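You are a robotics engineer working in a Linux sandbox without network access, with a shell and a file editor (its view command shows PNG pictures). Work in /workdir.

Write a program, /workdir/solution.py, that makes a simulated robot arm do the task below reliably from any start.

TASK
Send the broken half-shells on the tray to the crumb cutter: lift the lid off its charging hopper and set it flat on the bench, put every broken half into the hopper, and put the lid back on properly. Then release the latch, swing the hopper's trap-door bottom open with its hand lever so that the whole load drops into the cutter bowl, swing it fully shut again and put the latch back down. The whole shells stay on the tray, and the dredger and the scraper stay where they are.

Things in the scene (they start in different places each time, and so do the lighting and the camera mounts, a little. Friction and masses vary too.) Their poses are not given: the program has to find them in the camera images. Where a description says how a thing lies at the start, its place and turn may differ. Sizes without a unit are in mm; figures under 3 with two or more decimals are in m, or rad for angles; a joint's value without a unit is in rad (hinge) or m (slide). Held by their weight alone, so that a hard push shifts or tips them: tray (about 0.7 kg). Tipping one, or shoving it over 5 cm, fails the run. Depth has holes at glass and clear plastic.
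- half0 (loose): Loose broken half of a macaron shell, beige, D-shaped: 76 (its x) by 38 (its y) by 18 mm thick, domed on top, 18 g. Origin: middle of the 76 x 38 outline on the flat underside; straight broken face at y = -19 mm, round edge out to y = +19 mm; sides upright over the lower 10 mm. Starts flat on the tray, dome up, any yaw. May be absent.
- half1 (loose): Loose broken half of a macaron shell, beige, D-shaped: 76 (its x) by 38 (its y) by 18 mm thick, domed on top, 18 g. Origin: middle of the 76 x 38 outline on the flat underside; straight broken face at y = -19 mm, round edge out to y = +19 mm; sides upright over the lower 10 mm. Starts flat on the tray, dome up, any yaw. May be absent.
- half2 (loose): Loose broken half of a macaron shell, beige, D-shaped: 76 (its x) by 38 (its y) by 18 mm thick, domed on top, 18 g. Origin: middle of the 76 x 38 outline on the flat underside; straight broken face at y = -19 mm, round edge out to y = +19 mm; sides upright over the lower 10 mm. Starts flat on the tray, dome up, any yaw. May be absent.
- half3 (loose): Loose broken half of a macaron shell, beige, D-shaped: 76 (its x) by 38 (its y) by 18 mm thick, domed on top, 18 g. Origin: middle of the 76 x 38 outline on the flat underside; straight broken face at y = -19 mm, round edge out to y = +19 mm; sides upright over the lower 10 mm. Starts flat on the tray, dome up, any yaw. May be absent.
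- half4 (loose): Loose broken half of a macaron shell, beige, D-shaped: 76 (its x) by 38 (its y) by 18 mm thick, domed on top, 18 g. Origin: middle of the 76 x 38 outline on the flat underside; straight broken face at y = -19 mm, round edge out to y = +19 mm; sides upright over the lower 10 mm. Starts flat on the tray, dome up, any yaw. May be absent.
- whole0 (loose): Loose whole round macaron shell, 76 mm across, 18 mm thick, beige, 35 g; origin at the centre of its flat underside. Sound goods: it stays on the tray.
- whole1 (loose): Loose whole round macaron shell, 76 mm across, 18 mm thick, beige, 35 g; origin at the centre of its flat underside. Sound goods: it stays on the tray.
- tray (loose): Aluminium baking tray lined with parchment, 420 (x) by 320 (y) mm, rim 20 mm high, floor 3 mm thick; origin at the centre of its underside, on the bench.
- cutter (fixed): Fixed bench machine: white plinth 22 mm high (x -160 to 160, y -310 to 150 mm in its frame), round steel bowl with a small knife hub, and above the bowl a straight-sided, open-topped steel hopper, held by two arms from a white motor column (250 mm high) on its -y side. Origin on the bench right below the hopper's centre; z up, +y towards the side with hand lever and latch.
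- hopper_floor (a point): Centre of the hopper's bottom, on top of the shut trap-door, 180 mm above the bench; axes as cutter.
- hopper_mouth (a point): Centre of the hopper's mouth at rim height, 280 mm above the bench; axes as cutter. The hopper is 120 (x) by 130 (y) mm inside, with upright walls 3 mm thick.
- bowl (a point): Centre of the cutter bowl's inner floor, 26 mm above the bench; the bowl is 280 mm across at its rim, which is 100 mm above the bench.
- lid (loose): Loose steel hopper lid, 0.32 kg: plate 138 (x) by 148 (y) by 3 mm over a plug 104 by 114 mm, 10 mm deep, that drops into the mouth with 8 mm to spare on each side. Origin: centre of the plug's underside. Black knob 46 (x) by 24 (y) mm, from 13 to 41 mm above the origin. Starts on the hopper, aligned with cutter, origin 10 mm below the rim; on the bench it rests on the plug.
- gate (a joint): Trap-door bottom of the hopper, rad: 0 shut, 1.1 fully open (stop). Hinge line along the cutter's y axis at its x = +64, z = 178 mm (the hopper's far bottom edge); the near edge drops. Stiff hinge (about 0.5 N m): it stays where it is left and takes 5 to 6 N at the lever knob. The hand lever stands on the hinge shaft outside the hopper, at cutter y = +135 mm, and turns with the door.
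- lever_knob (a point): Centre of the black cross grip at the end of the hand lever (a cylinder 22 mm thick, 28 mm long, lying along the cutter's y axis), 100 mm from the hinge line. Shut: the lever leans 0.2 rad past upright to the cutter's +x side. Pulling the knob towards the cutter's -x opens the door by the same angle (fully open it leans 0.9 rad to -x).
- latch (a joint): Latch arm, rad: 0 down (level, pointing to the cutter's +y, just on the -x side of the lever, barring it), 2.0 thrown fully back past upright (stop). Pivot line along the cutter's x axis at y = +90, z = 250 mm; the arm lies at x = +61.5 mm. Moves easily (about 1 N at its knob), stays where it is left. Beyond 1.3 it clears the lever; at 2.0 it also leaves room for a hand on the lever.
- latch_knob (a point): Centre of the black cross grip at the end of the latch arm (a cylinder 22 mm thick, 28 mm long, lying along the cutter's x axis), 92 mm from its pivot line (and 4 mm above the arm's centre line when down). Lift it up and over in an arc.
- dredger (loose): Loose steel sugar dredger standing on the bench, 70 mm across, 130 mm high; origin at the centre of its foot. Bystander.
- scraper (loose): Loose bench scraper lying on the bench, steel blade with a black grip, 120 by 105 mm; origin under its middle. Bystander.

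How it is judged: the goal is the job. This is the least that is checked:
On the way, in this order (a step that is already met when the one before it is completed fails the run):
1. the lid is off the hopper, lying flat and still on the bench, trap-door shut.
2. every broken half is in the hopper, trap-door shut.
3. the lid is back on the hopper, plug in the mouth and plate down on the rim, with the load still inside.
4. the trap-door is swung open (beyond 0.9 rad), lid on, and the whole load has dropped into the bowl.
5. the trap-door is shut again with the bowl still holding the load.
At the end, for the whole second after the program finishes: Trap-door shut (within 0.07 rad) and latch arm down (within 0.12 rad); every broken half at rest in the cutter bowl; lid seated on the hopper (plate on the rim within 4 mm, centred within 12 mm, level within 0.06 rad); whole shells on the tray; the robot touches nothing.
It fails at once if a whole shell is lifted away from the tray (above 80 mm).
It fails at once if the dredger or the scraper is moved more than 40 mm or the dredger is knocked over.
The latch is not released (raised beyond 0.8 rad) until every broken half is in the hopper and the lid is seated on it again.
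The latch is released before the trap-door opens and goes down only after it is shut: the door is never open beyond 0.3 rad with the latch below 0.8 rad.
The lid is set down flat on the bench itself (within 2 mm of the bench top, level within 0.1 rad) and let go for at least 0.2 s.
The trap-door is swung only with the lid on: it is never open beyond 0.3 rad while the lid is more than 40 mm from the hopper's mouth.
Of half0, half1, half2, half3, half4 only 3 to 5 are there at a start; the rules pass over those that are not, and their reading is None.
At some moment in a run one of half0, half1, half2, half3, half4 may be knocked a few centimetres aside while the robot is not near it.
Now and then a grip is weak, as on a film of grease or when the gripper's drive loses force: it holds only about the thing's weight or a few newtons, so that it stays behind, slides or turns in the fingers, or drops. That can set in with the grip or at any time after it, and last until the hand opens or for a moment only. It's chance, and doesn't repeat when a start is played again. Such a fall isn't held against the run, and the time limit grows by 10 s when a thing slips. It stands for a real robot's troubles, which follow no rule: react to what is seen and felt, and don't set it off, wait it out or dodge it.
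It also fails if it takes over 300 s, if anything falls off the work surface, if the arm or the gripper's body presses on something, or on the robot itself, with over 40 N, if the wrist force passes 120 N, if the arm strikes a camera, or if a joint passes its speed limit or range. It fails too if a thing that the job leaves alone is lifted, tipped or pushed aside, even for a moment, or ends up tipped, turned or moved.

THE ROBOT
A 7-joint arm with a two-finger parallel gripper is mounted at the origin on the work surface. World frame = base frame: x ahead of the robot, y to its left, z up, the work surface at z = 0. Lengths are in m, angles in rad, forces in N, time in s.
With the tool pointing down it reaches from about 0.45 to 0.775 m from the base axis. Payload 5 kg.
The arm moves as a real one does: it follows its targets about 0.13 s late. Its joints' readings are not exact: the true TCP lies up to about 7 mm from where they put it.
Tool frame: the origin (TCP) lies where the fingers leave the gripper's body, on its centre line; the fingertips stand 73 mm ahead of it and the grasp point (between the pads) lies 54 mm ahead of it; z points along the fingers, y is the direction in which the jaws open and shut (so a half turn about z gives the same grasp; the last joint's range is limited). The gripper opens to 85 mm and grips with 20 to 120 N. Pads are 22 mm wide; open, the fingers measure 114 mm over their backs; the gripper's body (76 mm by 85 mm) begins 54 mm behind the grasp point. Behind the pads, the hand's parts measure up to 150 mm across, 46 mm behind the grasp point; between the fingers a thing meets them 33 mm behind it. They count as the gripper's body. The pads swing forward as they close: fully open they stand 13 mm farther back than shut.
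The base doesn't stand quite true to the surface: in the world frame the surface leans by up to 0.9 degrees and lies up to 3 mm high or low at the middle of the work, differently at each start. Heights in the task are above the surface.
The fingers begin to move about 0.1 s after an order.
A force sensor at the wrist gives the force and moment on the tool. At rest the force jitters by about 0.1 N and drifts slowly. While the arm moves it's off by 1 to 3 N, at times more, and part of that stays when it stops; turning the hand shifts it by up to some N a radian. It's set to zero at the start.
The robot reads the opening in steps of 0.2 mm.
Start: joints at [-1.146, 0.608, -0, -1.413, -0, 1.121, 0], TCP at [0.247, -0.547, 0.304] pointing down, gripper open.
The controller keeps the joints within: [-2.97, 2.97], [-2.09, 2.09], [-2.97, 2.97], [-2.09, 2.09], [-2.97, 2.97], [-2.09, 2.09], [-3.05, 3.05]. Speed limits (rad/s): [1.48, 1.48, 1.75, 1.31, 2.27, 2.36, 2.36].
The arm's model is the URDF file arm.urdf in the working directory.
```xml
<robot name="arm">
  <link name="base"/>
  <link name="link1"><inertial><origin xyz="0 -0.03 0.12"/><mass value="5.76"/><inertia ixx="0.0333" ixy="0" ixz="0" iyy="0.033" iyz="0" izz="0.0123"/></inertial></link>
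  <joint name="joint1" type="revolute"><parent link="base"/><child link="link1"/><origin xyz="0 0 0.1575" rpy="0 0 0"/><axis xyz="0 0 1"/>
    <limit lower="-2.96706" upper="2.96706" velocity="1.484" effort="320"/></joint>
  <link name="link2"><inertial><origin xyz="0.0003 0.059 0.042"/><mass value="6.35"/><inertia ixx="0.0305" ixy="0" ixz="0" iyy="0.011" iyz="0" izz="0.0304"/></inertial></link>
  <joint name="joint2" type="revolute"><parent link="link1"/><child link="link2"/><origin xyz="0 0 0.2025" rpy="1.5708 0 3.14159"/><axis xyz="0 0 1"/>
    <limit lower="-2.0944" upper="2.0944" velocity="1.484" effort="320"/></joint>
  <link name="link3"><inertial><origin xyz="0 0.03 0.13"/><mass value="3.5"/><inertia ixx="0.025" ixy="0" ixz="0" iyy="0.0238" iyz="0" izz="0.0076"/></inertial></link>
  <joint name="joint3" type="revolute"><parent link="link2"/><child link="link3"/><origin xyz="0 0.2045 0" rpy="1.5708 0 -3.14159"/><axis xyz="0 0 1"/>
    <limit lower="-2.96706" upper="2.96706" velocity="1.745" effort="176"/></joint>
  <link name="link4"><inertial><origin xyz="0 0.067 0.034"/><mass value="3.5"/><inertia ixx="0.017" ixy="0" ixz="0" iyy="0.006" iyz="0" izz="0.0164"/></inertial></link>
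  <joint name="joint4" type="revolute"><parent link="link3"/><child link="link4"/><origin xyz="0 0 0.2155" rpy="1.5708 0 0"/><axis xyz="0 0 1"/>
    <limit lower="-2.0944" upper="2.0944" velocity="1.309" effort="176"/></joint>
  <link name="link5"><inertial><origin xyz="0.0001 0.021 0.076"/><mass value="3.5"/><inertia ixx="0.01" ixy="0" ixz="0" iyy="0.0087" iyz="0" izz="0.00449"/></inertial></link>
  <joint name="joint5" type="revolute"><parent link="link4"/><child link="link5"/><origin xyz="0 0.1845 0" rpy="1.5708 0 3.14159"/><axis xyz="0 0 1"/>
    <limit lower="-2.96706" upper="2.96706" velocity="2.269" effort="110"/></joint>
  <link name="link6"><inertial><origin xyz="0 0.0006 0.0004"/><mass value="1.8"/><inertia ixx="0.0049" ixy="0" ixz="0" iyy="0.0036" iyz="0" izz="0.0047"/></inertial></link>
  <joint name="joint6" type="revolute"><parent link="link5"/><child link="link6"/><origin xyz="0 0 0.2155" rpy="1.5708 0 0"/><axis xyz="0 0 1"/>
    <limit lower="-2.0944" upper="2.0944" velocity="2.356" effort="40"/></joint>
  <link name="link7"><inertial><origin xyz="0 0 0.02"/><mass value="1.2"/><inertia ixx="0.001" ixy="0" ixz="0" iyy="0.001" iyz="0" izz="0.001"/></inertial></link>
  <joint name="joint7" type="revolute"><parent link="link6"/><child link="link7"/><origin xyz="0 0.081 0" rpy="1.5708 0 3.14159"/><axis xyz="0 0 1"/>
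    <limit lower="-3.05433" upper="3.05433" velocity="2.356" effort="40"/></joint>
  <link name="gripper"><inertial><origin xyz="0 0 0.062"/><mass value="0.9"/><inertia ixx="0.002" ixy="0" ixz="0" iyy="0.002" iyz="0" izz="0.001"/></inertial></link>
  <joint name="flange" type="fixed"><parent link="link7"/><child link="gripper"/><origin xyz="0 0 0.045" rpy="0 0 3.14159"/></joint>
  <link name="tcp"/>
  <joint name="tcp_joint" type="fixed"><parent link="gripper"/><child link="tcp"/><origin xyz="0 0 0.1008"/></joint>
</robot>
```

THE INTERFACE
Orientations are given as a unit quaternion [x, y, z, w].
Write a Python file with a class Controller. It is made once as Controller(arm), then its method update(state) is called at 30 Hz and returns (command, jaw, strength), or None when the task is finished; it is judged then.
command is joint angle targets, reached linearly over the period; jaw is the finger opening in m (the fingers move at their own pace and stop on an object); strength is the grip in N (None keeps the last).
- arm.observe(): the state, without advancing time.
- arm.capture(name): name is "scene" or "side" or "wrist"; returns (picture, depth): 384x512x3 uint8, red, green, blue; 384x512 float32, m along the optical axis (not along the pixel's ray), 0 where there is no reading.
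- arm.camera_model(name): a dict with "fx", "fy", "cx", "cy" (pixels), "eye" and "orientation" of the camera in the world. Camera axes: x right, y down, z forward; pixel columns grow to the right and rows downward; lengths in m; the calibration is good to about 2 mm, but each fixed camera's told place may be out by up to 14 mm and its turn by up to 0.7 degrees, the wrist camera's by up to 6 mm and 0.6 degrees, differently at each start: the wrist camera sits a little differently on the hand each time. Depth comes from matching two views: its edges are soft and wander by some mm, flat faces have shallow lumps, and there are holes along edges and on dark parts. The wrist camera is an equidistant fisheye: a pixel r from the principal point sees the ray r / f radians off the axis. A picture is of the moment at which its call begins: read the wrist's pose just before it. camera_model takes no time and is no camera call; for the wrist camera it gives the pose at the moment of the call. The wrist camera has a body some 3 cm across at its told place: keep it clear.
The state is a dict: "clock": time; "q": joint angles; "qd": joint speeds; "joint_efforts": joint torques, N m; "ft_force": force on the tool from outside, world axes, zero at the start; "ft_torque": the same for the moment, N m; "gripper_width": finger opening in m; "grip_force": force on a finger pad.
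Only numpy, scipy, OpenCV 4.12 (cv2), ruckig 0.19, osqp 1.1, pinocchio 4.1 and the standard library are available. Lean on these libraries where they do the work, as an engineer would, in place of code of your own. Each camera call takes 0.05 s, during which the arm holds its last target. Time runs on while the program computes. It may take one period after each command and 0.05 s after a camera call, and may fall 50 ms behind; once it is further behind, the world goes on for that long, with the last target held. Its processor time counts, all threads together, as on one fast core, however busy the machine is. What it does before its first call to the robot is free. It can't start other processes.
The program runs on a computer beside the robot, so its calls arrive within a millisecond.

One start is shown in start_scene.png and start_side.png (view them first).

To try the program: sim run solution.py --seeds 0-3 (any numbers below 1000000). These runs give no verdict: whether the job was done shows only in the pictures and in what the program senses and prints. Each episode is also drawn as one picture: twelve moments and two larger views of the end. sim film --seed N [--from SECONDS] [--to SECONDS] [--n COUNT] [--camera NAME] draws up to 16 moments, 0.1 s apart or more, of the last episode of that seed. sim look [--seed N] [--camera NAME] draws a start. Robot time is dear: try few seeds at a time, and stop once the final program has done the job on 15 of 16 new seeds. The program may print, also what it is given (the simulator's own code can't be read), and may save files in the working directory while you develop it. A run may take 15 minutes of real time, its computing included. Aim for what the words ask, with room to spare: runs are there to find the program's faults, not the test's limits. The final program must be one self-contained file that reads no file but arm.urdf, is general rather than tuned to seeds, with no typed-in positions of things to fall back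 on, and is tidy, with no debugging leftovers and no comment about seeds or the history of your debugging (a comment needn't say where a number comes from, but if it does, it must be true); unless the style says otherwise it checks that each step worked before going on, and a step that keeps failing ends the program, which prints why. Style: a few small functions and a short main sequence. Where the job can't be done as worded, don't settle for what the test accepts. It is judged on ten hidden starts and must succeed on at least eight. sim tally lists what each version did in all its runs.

View /workdir/start_scene.png

View /workdir/start_side.png

```bash
cd /workdir; ls -la; sim --help; sim run --help; sim film --help; sim look --help; nproc; python3 -c "import matplotlib; print(matplotlib.__version__)"; python3 -V
```

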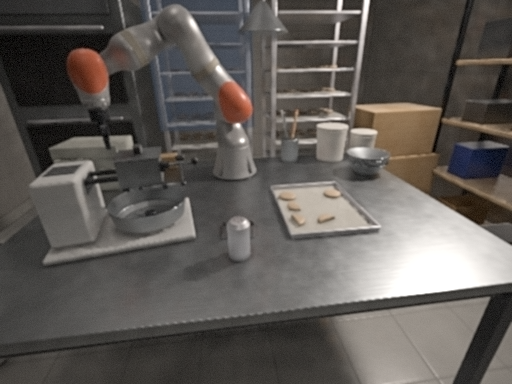

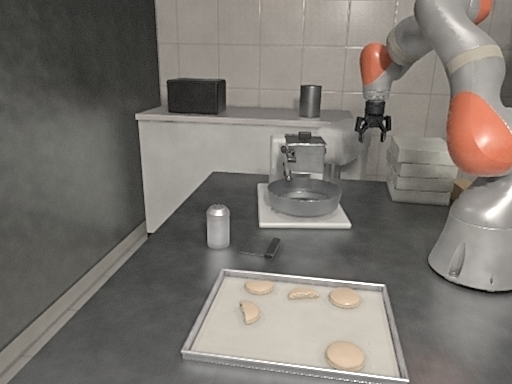

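```text
total 536
drwxr-xr-x  3 agent agent   4096 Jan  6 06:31 .
drwxr-xr-x 23 root  root    4096 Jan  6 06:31 ..
-rw-r--r--  1 agent agent   3293 Jan  1  1970 arm.urdf
drwxr-xr-x  2 agent agent   4096 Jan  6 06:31 pics
-rw-r--r--  1 agent agent 272821 Jan  1  1970 start_scene.png
-rw-r--r--  1 agent agent 257677 Jan  1  1970 start_side.png
usage: sim [-h] {run,look,film,tally} ...

positional arguments:
  {run,look,film,tally}

options:
  -h, --help            show this help message and exit
usage: sim run [-h] [--seeds SEEDS] [--film] program

positional arguments:
  program

options:
  -h, --help     show this help message and exit
  --seeds SEEDS
  --film
usage: sim film [-h] [--seed SEED] [--from START] [--to STOP] [--n N]
                [--camera CAMERA]

options:
  -h, --help       show this help message and exit
  --seed SEED
  --from START
  --to STOP
  --n N
  --camera CAMERA
usage: sim look [-h] [--seed SEED] [--camera CAMERA]

options:
  -h, --help       show this help message and exit
  --seed SEED
  --camera CAMERA
4
Python 3.13.15
Traceback (most recent call last):
  File "<string>", line 1, in <module>
    import matplotlib; print(matplotlib.__version__)
    ^^^^^^^^^^^^^^^^^
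ModuleNotFoundError: No module named 'matplotlib'
```

```bash
cd /workdir; mkdir -p d; cat > probe0.py <<'E'
import numpy as np, pickle, time, glob
class Controller:
    def __init__(s, arm):
        s.arm=arm
    def update(s, st):
        d={'st':st}
        for n in ('scene','side','wrist'):
            m=s.arm.camera_model(n); d[n]=(m,)+tuple(s.arm.capture(n)); print(n,m)
        print(st)
        k=len(glob.glob('/workdir/d/start*.pkl'))
        pickle.dump(d,open(f'/workdir/d/start{k}_{int(time.time()*1000)%100000}.pkl','wb'))
        return None
E
sim run probe0.py --seeds 0-5; ls d pics; sim tally
```

```text
seed 0: ran (1.45 s)
  peaks (forces smoothed over 0.04 s; joint_speed as a share of its limit): {'wrist_N': 0.02, 'joint_speed': 0.0}
  printed:
    scene {'fx': 272.5049570642774, 'fy': 272.5049570642774, 'cx': 255.3007870700925, 'cy': 190.65197021275657, 'eye': array([ 1.46628155, -0.09082727,  0.53543253]), 'orientation': array([ 0.61458619,  0.55734696, -0.36586269, -0.42165468])}
    side {'fx': 402.93876746207366, 'fy': 402.93876746207366, 'cx': 260.892719587385, 'cy': 193.0655878092888, 'eye': array([0.45988272, 1.09386224, 0.56524601]), 'orientation': array([-0.05772129,  0.81788787, -0.5710363 ,  0.04056135])}
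    wrist {'fx': 352.4113627196113, 'fy': 352.4113627196113, 'cx': 250.408769843902, 'cy': 190.1683172673358, 'eye': array([ 0.291914  , -0.60283772,  0.374861  ]), 'orientation': array([-0.2084152 ,  0.9680354 ,  0.13626156, -0.03005577])}
    {'clock': 0.0, 'q': array([-1.14600154e+00,  6.07799414e-01,  3.13427678e-06, -1.41319906e+00,
            4.19093009e-08,  1.12059537e+00,  3.03175587e-06]), 'qd': array([-6.93938697e-04, -6.68104361e-04, -7.17535617e-04, -2.40040534e-04,
            3.04539234e-04,  1.32539115e-03,  4.47440898e-05]), 'joint_efforts': array([-1.84409945e-01, -5.80115229e+01, -5.67468693e-01,  2.38873692e+01,
           -6.55409222e-01,  8.53375921e-03,  1.47267375e-02]), 'ft_force': array([0., 0., 0.]), 'ft_torque': array([-0.00164468, -0.00106384, -0.00247385]), 'grip_force': 0.0, 'gripper_width': 0.085505}
seed 1: ran (1.45 s)
  peaks (forces smoothed over 0.04 s; joint_speed as a share of its limit): {'wrist_N': 0.03, 'joint_speed': 0.0}
  printed:
    scene {'fx': 272.5049570642774, 'fy': 272.5049570642774, 'cx': 255.3007870700925, 'cy': 190.65197021275657, 'eye': array([ 1.46022753, -0.0628382 ,  0.51611129]), 'orientation': array([ 0.62215856,  0.55873956, -0.37390418, -0.40115395])}
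    side {'fx': 402.93876746207366, 'fy': 402.93876746207366, 'cx': 260.892719587385, 'cy': 193.0655878092888, 'eye': array([0.48327517, 1.09559929, 0.55095764]), 'orientation': array([-0.04786533,  0.81138896, -0.58195068,  0.02627293])}
    wrist {'fx': 352.4113627196113, 'fy': 352.4113627196113, 'cx': 250.408769843902, 'cy': 190.1683172673358, 'eye': array([ 0.29190853, -0.60283937,  0.37485496]), 'orientation': array([-0.20841517,  0.9680354 ,  0.13626166, -0.03005577])}
    {'clock': 0.0, 'q': array([-1.14599966e+00,  6.07801095e-01,  4.92832336e-07, -1.41320092e+00,
            5.88154108e-07,  1.12060062e+00, -8.42978643e-07]), 'qd': array([-6.99067747e-04, -3.23356972e-05,  6.93044216e-04,  3.60988586e-04,
            5.69540933e-04, -9.47304326e-06,  1.80012252e-04]), 'joint_efforts': array([ 6.83256175e-01, -5.81087108e+01, -1.49066025e-01,  2.38559868e+01,
           -6.03020338e-01,  2.40498708e-02,  1.45116491e-02]), 'ft_force': array([0., 0., 0.]), 'ft_torque': array([ 0.00244122, -0.00558541,  0.0016525 ]), 'grip_force': 0.0, 'gripper_width': 0.085505}
seed 2: ran (1.45 s)
  peaks (forces smoothed over 0.04 s; joint_speed as a share of its limit): {'wrist_N': 0.02, 'joint_speed': 0.0}
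  printed:
    scene {'fx': 272.5049570642774, 'fy': 272.5049570642774, 'cx': 255.3007870700925, 'cy': 190.65197021275657, 'eye': array([ 1.43471797, -0.05908877,  0.52127165]), 'orientation': array([ 0.60842478,  0.5627713 , -0.36462925, -0.42444464])}
    side {'fx': 402.93876746207366, 'fy': 402.93876746207366, 'cx': 260.892719587385, 'cy': 193.0655878092888, 'eye': array([0.46215856, 1.10510653, 0.57019958]), 'orientation': array([-0.06057419,  0.81396137, -0.57651201,  0.03783587])}
    wrist {'fx': 352.4113627196113, 'fy': 352.4113627196113, 'cx': 250.408769843902, 'cy': 190.1683172673358, 'eye': array([ 0.29190481, -0.60285156,  0.37484879]), 'orientation': array([-0.20841534,  0.96803536,  0.13626164, -0.0300558 ])}
    {'clock': 0.0, 'q': array([-1.14599704e+00,  6.07801140e-01,  1.73642089e-06, -1.41319920e+00,
           -1.60258953e-06,  1.12060231e+00,  2.49398170e-07]), 'qd': array([ 0.00063044,  0.00010768,  0.00010449, -0.00103919,  0.00052386,
           -0.00047781,  0.00015672]), 'joint_efforts': array([-3.89706858e-01, -5.79843522e+01, -6.80442442e-01,  2.38958796e+01,
           -6.60030355e-01,  7.80703883e-03, -2.47322609e-03]), 'ft_force': array([0., 0., 0.]), 'ft_torque': array([ 0.00061481,  0.00320752, -0.00174694]), 'grip_force': 0.0, 'gripper_width': 0.085505}
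seed 3: ran (1.45 s)
  peaks (forces smoothed over 0.04 s; joint_speed as a share of its limit): {'wrist_N': 0.07, 'joint_speed': 0.0}
  printed:
    scene {'fx': 272.5049570642774, 'fy': 272.5049570642774, 'cx': 255.3007870700925, 'cy': 190.65197021275657, 'eye': array([ 1.44787073, -0.05434326,  0.53167209]), 'orientation': array([ 0.61004211,  0.56340452, -0.37833372, -0.40900804])}
    side {'fx': 402.93876746207366, 'fy': 402.93876746207366, 'cx': 260.892719587385, 'cy': 193.0655878092888, 'eye': array([0.46878591, 1.11434617, 0.55049931]), 'orientation': array([-0.04680707,  0.81477795, -0.57676196,  0.03593921])}
    wrist {'fx': 352.4113627196113, 'fy': 352.4113627196113, 'cx': 250.408769843902, 'cy': 190.1683172673358, 'eye': array([ 0.29191073, -0.60284098,  0.37485713]), 'orientation': array([-0.20841518,  0.9680354 ,  0.13626157, -0.03005588])}
    {'clock': 0.0, 'q': array([-1.14599888e+00,  6.07800741e-01, -3.36351428e-07, -1.41319950e+00,
            3.23267638e-06,  1.12059971e+00,  1.15266302e-06]), 'qd': array([ 6.71776679e-05,  5.99686249e-04, -1.44503849e-04, -2.30064000e-05,
            3.38475505e-05,  9.34924631e-05,  2.21984526e-05]), 'joint_efforts': array([-8.77058472e-01, -5.83415291e+01, -9.20863124e-01,  2.37259971e+01,
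           -6.78756386e-01,  4.67291108e-02,  1.78970657e-02]), 'ft_force': array([0., 0., 0.]), 'ft_torque': array([-0.00162474, -0.00225868, -0.00345392]), 'grip_force': 0.0, 'gripper_width': 0.085505}
seed 4: ran (1.45 s)
  peaks (forces smoothed over 0.04 s; joint_speed as a share of its limit): {'wrist_N': 0.03, 'joint_speed': 0.0}
  printed:
    scene {'fx': 272.5049570642774, 'fy': 272.5049570642774, 'cx': 255.3007870700925, 'cy': 190.65197021275657, 'eye': array([ 1.4829477 , -0.06246584,  0.5184652 ]), 'orientation': array([ 0.59544689,  0.55446489, -0.39008874, -0.43109449])}
    side {'fx': 402.93876746207366, 'fy': 402.93876746207366, 'cx': 260.892719587385, 'cy': 193.0655878092888, 'eye': array([0.45745191, 1.10533069, 0.55019306]), 'orientation': array([-0.06340894,  0.81520681, -0.57390451,  0.04528548])}
    wrist {'fx': 352.4113627196113, 'fy': 352.4113627196113, 'cx': 250.408769843902, 'cy': 190.1683172673358, 'eye': array([ 0.29190775, -0.60283651,  0.37485463]), 'orientation': array([-0.20841527,  0.96803539,  0.13626153, -0.03005579])}
    {'clock': 0.0, 'q': array([-1.14599924e+00,  6.07801102e-01,  1.06446749e-06, -1.41319783e+00,
            9.39696628e-07,  1.12059954e+00, -3.11723598e-06]), 'qd': array([-3.18118390e-04, -2.59238576e-04, -2.17969281e-04,  1.45446906e-04,
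            3.13425575e-04, -1.34590436e-04,  2.05824634e-06]), 'joint_efforts': array([ 5.39284477e-01, -5.82488033e+01, -2.43186552e-01,  2.37951026e+01,
           -6.25899973e-01,  4.87457618e-02, -6.46404535e-03]), 'ft_force': array([0., 0., 0.]), 'ft_torque': array([ 0.00641537, -0.00460778,  0.00688937]), 'grip_force': 0.0, 'gripper_width': 0.085505}
seed 5: ran (1.45 s)
  peaks (forces smoothed over 0.04 s; joint_speed as a share of its limit): {'wrist_N': 0.03, 'joint_speed': 0.0}
  printed:
    scene {'fx': 272.5049570642774, 'fy': 272.5049570642774, 'cx': 255.3007870700925, 'cy': 190.65197021275657, 'eye': array([ 1.48227499, -0.06688534,  0.52491419]), 'orientation': array([ 0.6039998 ,  0.55954047, -0.38243897, -0.41933177])}
    side {'fx': 402.93876746207366, 'fy': 402.93876746207366, 'cx': 260.892719587385, 'cy': 193.0655878092888, 'eye': array([0.46214878, 1.08645158, 0.58599727]), 'orientation': array([-0.04198473,  0.82109124, -0.56775173,  0.04128485])}
    wrist {'fx': 352.4113627196113, 'fy': 352.4113627196113, 'cx': 250.408769843902, 'cy': 190.1683172673358, 'eye': array([ 0.29190817, -0.60285061,  0.37485262]), 'orientation': array([-0.20841532,  0.96803537,  0.13626159, -0.03005586])}
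    {'clock': 0.0, 'q': array([-1.14599883e+00,  6.07799144e-01,  5.84175001e-07, -1.41320235e+00,
            1.30793010e-06,  1.12059719e+00, -3.62692738e-06]), 'qd': array([-0.00021107, -0.00111811,  0.00012114, -0.00095198,  0.00044824,
           -0.00169299, -0.00034515]), 'joint_efforts': array([-2.80128911e-01, -5.78802033e+01, -6.14664330e-01,  2.39243323e+01,
           -6.67546801e-01, -5.87701976e-03,  2.12913644e-02]), 'ft_force': array([0., 0., 0.]), 'ft_torque': array([-0.00054217,  0.00145122,  0.00232633]), 'grip_force': 0.0, 'gripper_width': 0.085505}
6 run
d:
start0_92469.pkl
start1_92573.pkl
start2_93229.pkl
start3_93235.pkl
start4_97831.pkl
start5_98910.pkl

pics:
version 1, probe0.py: 6 runs, on seeds 0-5; peak wrist force 0 N, highest fall 0 mm, largest shift of a thing to be left alone 0 mm
The program as it stands hasn't run.
```

```bash
cd /workdir; cat > v0.py <<'E'
import numpy as np, pickle, glob, cv2
from scipy.spatial.transform import Rotation as Rot
def cloud(m,d,fish=False):
    v,u=np.mgrid[:384,:512]; x=(u-m['cx'])/m['fx']; y=(v-m['cy'])/m['fy']
    if fish:
        r=np.hypot(x,y); k=np.tan(r)/np.maximum(r,1e-9); x=x*k;y=y*k
    P=np.dstack([x*d,y*d,d]); return P@Rot.from_quat(m['orientation']).as_matrix().T+m['eye']
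def top(P,c,ok,x0=-.1,x1=1.1,y0=-.9,y1=.8,res=.003):
    P=P[ok];c=c[ok]; o=np.argsort(P[:,2]);P=P[o];c=c[o]
    H=int((x1-x0)/res);W=int((y1-y0)/res); im=np.zeros((H,W,3),np.uint8)
    i=((P[:,0]-x0)/res).astype(int);j=((P[:,1]-y0)/res).astype(int);k=(i>=0)&(i<H)&(j>=0)&(j<W)&(P[:,2]<.33)
    im[i[k],j[k]]=c[k]; return im
def hc(z,a=-.02,b=.33): return cv2.applyColorMap(np.clip((z-a)/(b-a)*255,0,255).astype(np.uint8),cv2.COLORMAP_TURBO)
if __name__=='__main__':
  rows=[];r2=[]
  for f in sorted(glob.glob('d/start*')):
    d=pickle.load(open(f,'rb'));Ps=[];cs=[];oks=[];r=[]
    for n in('scene','side'):
        m,im,dp=d[n];P=cloud(m,dp);Ps.append(P);cs.append(hc(P[...,2]));oks.append(dp>0);r+= [im[...,::-1],hc(P[...,2])*(dp>0)[...,None]]
    rows.append(top(np.vstack(Ps),np.vstack(cs),np.vstack(oks)));r2.append(np.hstack(r))
  cv2.imwrite('a.png',np.vstack([np.hstack(rows[:3]),np.hstack(rows[3:])]));cv2.imwrite('b.png',np.vstack(r2[:4]))
E
python3 v0.py
```

View /workdir/a.png

View /workdir/b.png

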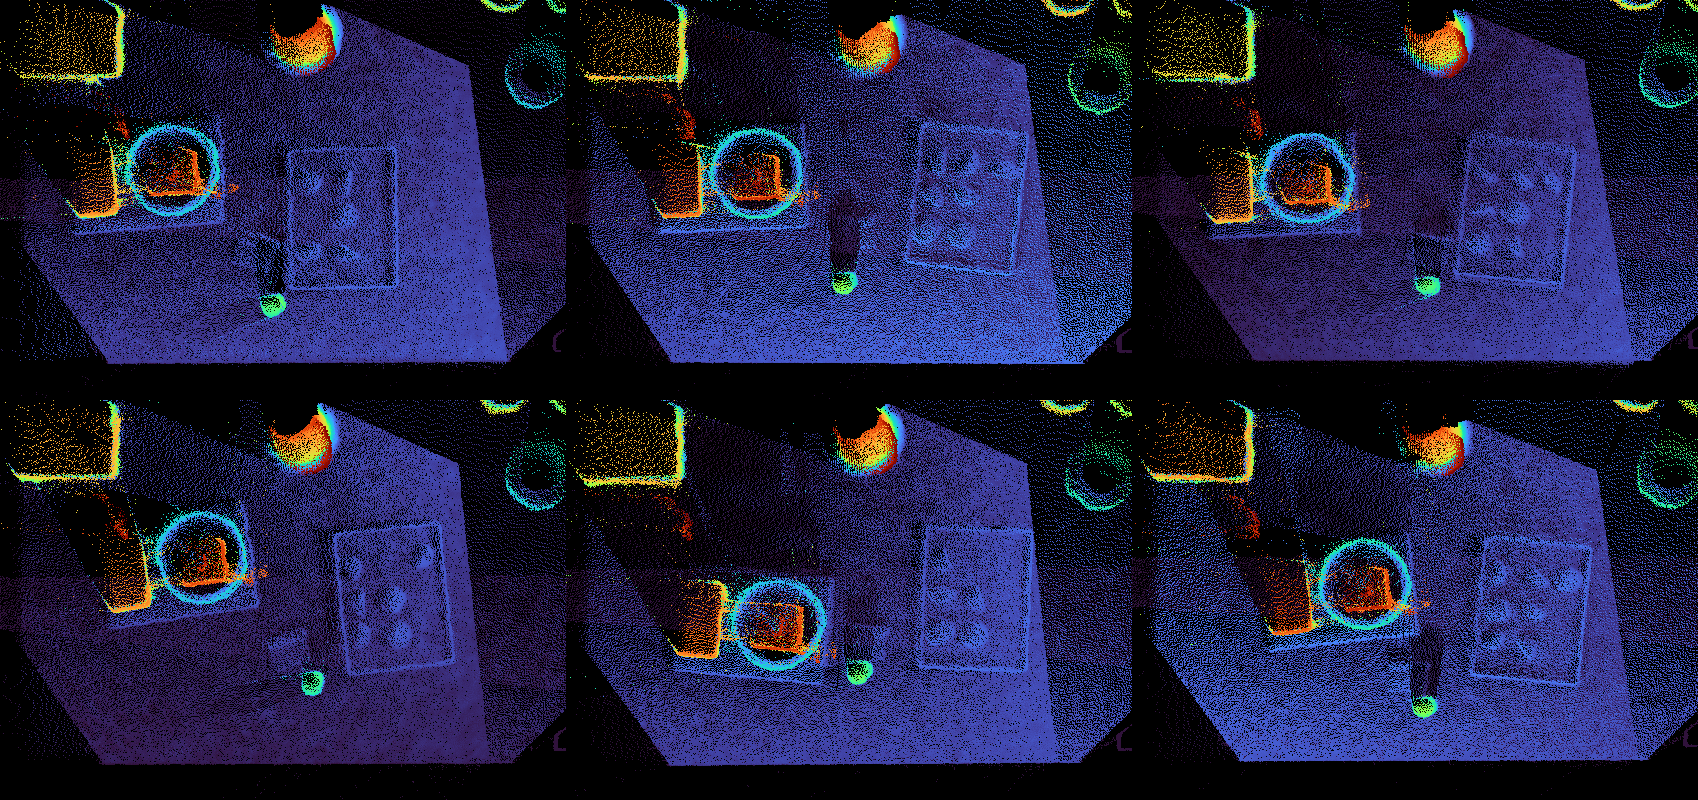

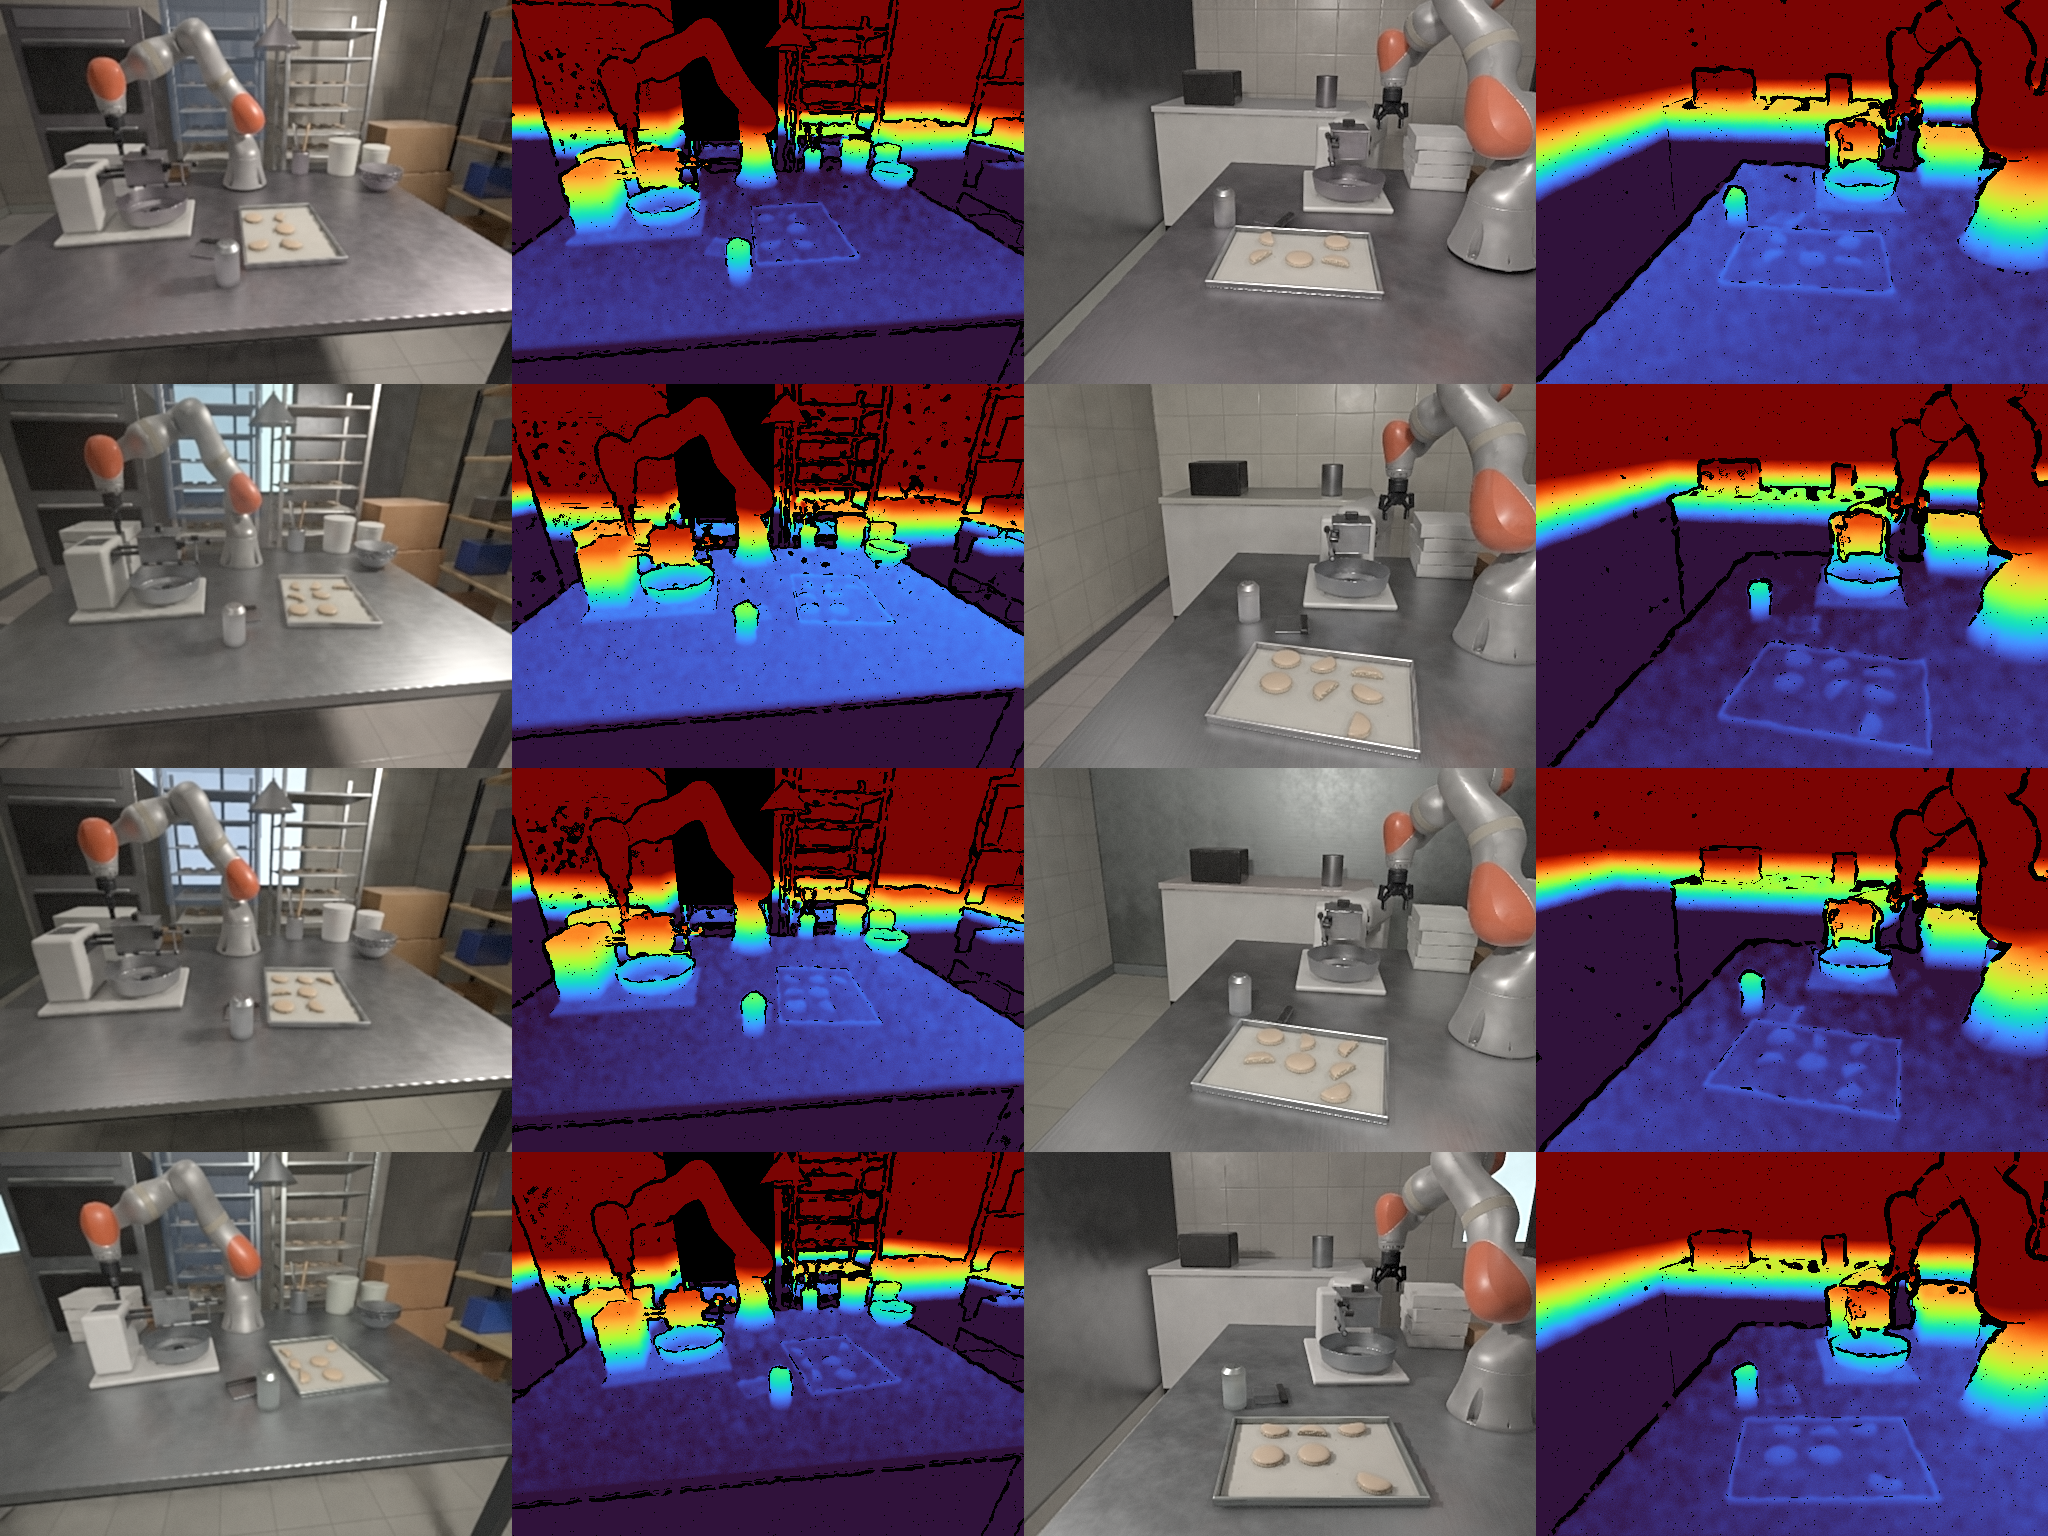

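```bash
cd /workdir; cat > probe1.py <<'E'
import numpy as np, pickle, time, cv2, pinocchio as pin
from scipy.spatial.transform import Rotation as Rot
M=pin.buildModelFromUrdf('arm.urdf');D=M.createData();F=M.getFrameId('tcp')
def fk(q):
    pin.framesForwardKinematics(M,D,q);return D.oMf[F].translation.copy(),D.oMf[F].rotation.copy()
def ik(p,R,q):
    q=q.copy();J_=[0,1,3,4,5,6]
    for _ in range(60):
        a,B=fk(q);e=np.r_[p-a,pin.log3(R@B.T)]
        if e@e<1e-12:break
        J=pin.computeFrameJacobian(M,D,q,F,pin.LOCAL_WORLD_ALIGNED)[:,J_]
        q[J_]+=np.clip(np.linalg.solve(J.T@J+1e-5*np.eye(6),J.T@e),-.3,.3)
    return q
def down(y): return Rot.from_euler('z',y).as_matrix()@np.diag([-1.,1,-1])
def cloud(m,d):
    v,u=np.mgrid[:384,:512]; x=(u-m['cx'])/m['fx']; y=(v-m['cy'])/m['fy']
    P=np.dstack([x*d,y*d,d]); return (P@Rot.from_quat(m['orientation']).as_matrix().T+m['eye'])[d>0]
def coarse(P):
    res=.01
    def occ(a,b):
        Q=P[(P[:,2]>a)&(P[:,2]<b)]
        return (np.histogram2d(Q[:,0],Q[:,1],bins=(100,200),range=((0,1),(-1,1)))[0]>0).astype(np.float32)
    r=np.hypot(*np.mgrid[-16:17,-16:17])*res
    k=(abs(r-.133)<.012).astype(np.float32);k2=(r<.075).astype(np.float32)
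    s=cv2.filter2D(occ(.06,.12),-1,k/k.sum())*cv2.filter2D(occ(.25,.32),-1,k2/k2.sum())
    i,j=np.unravel_index(s.argmax(),s.shape);return np.array([(i+.5)*res,(j+.5)*res-1])
class Controller:
    def __init__(s, arm): s.arm=arm;s.g=s.main();s.jaw=.085;s.out=[]
    def update(s,st):
        s.st=st
        try: next(s.g)
        except StopIteration: return None
        return s.q,s.jaw,20
    def go(s,p,R):
        q0=s.q.copy();q1=ik(np.array(p),R,q0);n=int(30*max(.8,abs(q1-q0).max()*1.9/1.0))
        for i in range(1,n+1):
            t=i/n;s.q=q0+(q1-q0)*(10*t**3-15*t**4+6*t**5);yield
        for i in range(15):yield
        print(np.round(s.q,2),np.round(s.st['q']-s.q,4),s.st['ft_force'].round(2))
    def snap(s,n):
        m=s.arm.camera_model(n);q=s.arm.observe()['q'];s.out.append((n,m,fk(q))+tuple(s.arm.capture(n)));return m,s.out[-1][-1]
    def main(s):
        s.q=s.st['q'].copy();s.q[2]=0
        p,R=fk(s.q);m=s.arm.camera_model('wrist');print(R.round(3),R.T@(m['eye']-p),(R.T@Rot.from_quat(m['orientation']).as_matrix()).round(3))
        c=coarse(np.vstack([cloud(*s.snap(n)) for n in('scene','side')]));print(c)
        yield from s.go([p[0],p[1],.46],R)
        for y in(-np.pi,-np.pi/2,0,np.pi/2):
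            yield from s.go([c[0],c[1]+.03,.46],down(y));s.snap('wrist')
        s.jaw=0
        yield from s.go([c[0],c[1]+.1,.43],down(0));s.snap('wrist')
        s.jaw=.085
        yield from s.go([.5,-.05,.45],down(0));s.snap('wrist')
        yield from s.go([.5,.25,.40],down(0));s.snap('wrist')
        yield from s.go([.5,.25,.2],down(0));s.snap('wrist')
        pickle.dump(s.out,open(f'/workdir/d/w_{c[0]:.3f}_{c[1]:.3f}.pkl','wb'))
E
sim run probe1.py --seeds 2-4; cat > v1.py <<'E'
from v0 import *
import sys
for k,f in enumerate(sorted(glob.glob('d/w_*'))):
    d=pickle.load(open(f,'rb'))[2:];a=[];b=[]
    for n,m,T,im,dp in d:
        P=cloud(m,dp,True);a.append(im[...,::-1]);b.append((hc(P[...,2]) if len(a)<6 else hc(P[...,2],-.02,.04))*(dp>0)[...,None])
    cv2.imwrite(f'w{k}.png',np.vstack([np.hstack(a[:4]),np.hstack(b[:4]),np.hstack(a[4:]),np.hstack(b[4:])]))
E
python3 v1.py
```

View /workdir/w0.png

```text
seed 2: ran (23.17 s)
  peaks (forces smoothed over 0.04 s; joint_speed as a share of its limit): {'wrist_N': 3.34, 'joint_speed': 0.64}
  printed:
    [[ 0.412 -0.911 -0.   ]
     [-0.911 -0.412  0.   ]
     [-0.    -0.    -1.   ]] [ 0.06958838 -0.01750359 -0.0709308 ] [[-0.    -0.961 -0.276]
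     [ 1.    -0.001  0.001]
     [-0.001 -0.276  0.961]]
    [ 0.435 -0.375]
    [-1.15  0.5   0.   -1.17  0.    1.47  0.  ] [-0.  0. -0. -0.  0. -0. -0.] [ 0.01 -0.12  0.11]
    [-0.67  0.39  0.   -1.33 -0.    1.42 -0.67] [-0.  0.  0.  0.  0.  0.  0.] [ 0.04  0.45 -0.21]
    [-0.67  0.39  0.   -1.33 -0.    1.42 -2.24] [ 0. -0. -0.  0.  0. -0.  0.] [-0.8   0.41 -0.1 ]
    [-0.67  0.39  0.   -1.33 -0.    1.42 -3.81] [-0.      0.      0.     -0.     -0.      0.      0.7578] [-0.99 -0.12  0.09]
    [-0.67  0.39  0.   -1.33 -0.    1.42 -5.38] [ 0.      0.     -0.     -0.      0.      0.      2.3286] [-0.77 -0.26  0.06]
    [-0.56  0.31  0.   -1.52 -0.    1.31 -3.71] [ 0.    -0.    -0.    -0.    -0.     0.     0.651] [-1.11 -0.25  0.07]
    [-0.1   0.27  0.   -1.52 -0.    1.35 -3.24] [-0.      0.      0.     -0.      0.     -0.      0.1869] [-0.86 -0.25 -0.09]
    [ 0.46  0.43  0.   -1.43 -0.    1.28 -2.68] [-0. -0. -0. -0. -0.  0. -0.] [-1.   -0.23 -0.21]
    [ 0.46  0.66  0.   -1.63 -0.    0.85 -2.68] [ 0. -0. -0.  0.  0.  0. -0.] [-0.73 -0.14  0.29]
seed 3: ran (23.3 s)
  peaks (forces smoothed over 0.04 s; joint_speed as a share of its limit): {'wrist_N': 3.25, 'joint_speed': 0.65}
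  printed:
    [[ 0.412 -0.911  0.   ]
     [-0.911 -0.412  0.   ]
     [-0.    -0.    -1.   ]] [ 0.06958079 -0.01751423 -0.07093871] [[-0.    -0.961 -0.276]
     [ 1.    -0.001  0.001]
     [-0.001 -0.276  0.961]]
    [ 0.415 -0.385]
    [-1.15  0.5   0.   -1.17  0.    1.47  0.  ] [-0.  0.  0. -0. -0. -0.  0.] [ 0.1  -0.17 -0.73]
    [-0.71  0.37  0.   -1.37 -0.    1.41 -0.71] [-0. -0.  0.  0.  0.  0.  0.] [-0.54 -0.37 -0.42]
    [-0.71  0.37  0.   -1.37 -0.    1.41 -2.28] [-0.  0. -0. -0. -0. -0.  0.] [-0.68 -0.45 -0.18]
    [-0.71  0.37  0.   -1.37 -0.    1.41 -3.85] [ 0.     -0.      0.     -0.      0.      0.      0.7949] [-0.73 -0.77 -0.5 ]
    [-0.71  0.37  0.   -1.37 -0.    1.41 -5.42] [0.     0.     0.     0.     0.     0.     2.3657] [-0.69 -0.82 -0.58]
    [-0.6   0.28  0.   -1.56 -0.    1.3  -3.74] [-0.    -0.     0.     0.    -0.     0.     0.689] [-0.57 -0.78 -0.24]
    [-0.1   0.27  0.   -1.52 -0.    1.35 -3.24] [-0.     -0.      0.     -0.      0.     -0.      0.1869] [-0.22 -0.66 -0.28]
    [ 0.46  0.43  0.   -1.43 -0.    1.28 -2.68] [-0. -0.  0. -0. -0.  0. -0.] [-0.34 -0.92 -0.38]
    [ 0.46  0.66  0.   -1.63 -0.    0.85 -2.68] [ 0. -0. -0.  0.  0.  0.  0.] [-0.09 -0.71 -0.04]
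seed 4: ran (23.37 s)
  peaks (forces smoothed over 0.04 s; joint_speed as a share of its limit): {'wrist_N': 3.31, 'joint_speed': 0.66}
  printed:
    [[ 0.412 -0.911 -0.   ]
     [-0.911 -0.412  0.   ]
     [-0.    -0.    -1.   ]] [ 0.06957501 -0.01751344 -0.07093582] [[-0.    -0.961 -0.276]
     [ 1.    -0.001  0.001]
     [-0.001 -0.276  0.961]]
    [ 0.455 -0.205]
    [-1.15  0.5   0.   -1.17  0.    1.47 -0.  ] [-0.  0.  0. -0.  0. -0.  0.] [ 0.29  0.13 -0.14]
    [-0.37  0.23  0.   -1.55 -0.    1.36 -0.37] [-0.  0.  0.  0. -0.  0.  0.] [ 1.29 -0.42  0.05]
    [-0.37  0.23  0.   -1.55 -0.    1.36 -1.94] [-0. -0. -0.  0. -0.  0.  0.] [2.07 0.43 0.19]
    [-0.37  0.23  0.   -1.55 -0.    1.36 -3.51] [ 0.     -0.      0.     -0.     -0.      0.      0.4544] [1.31 1.75 0.14]
    [-0.37  0.23  0.   -1.55 -0.    1.36 -5.08] [ 0.     -0.     -0.      0.     -0.      0.      2.0252] [1.17 1.52 0.27]
    [-0.23  0.2   0.   -1.66 -0.    1.28 -3.37] [-0.      0.      0.     -0.     -0.     -0.      0.3141] [0.98 1.63 0.07]
    [-0.1   0.27  0.   -1.52 -0.    1.35 -3.24] [-0.     -0.     -0.     -0.      0.     -0.      0.1869] [0.87 1.49 0.09]
    [ 0.46  0.43  0.   -1.43 -0.    1.28 -2.68] [-0. -0. -0. -0. -0.  0. -0.] [1.   1.73 0.11]
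    [ 0.46  0.66  0.   -1.63 -0.    0.85 -2.68] [ 0. -0. -0.  0. -0.  0. -0.] [1.05 1.97 0.43]
seed 2 drawn, picture: /workdir/pics/film_9_2.png
seed 3 drawn, picture: /workdir/pics/film_9_3.png
seed 4 drawn, picture: /workdir/pics/film_9_4.png
3 run
```

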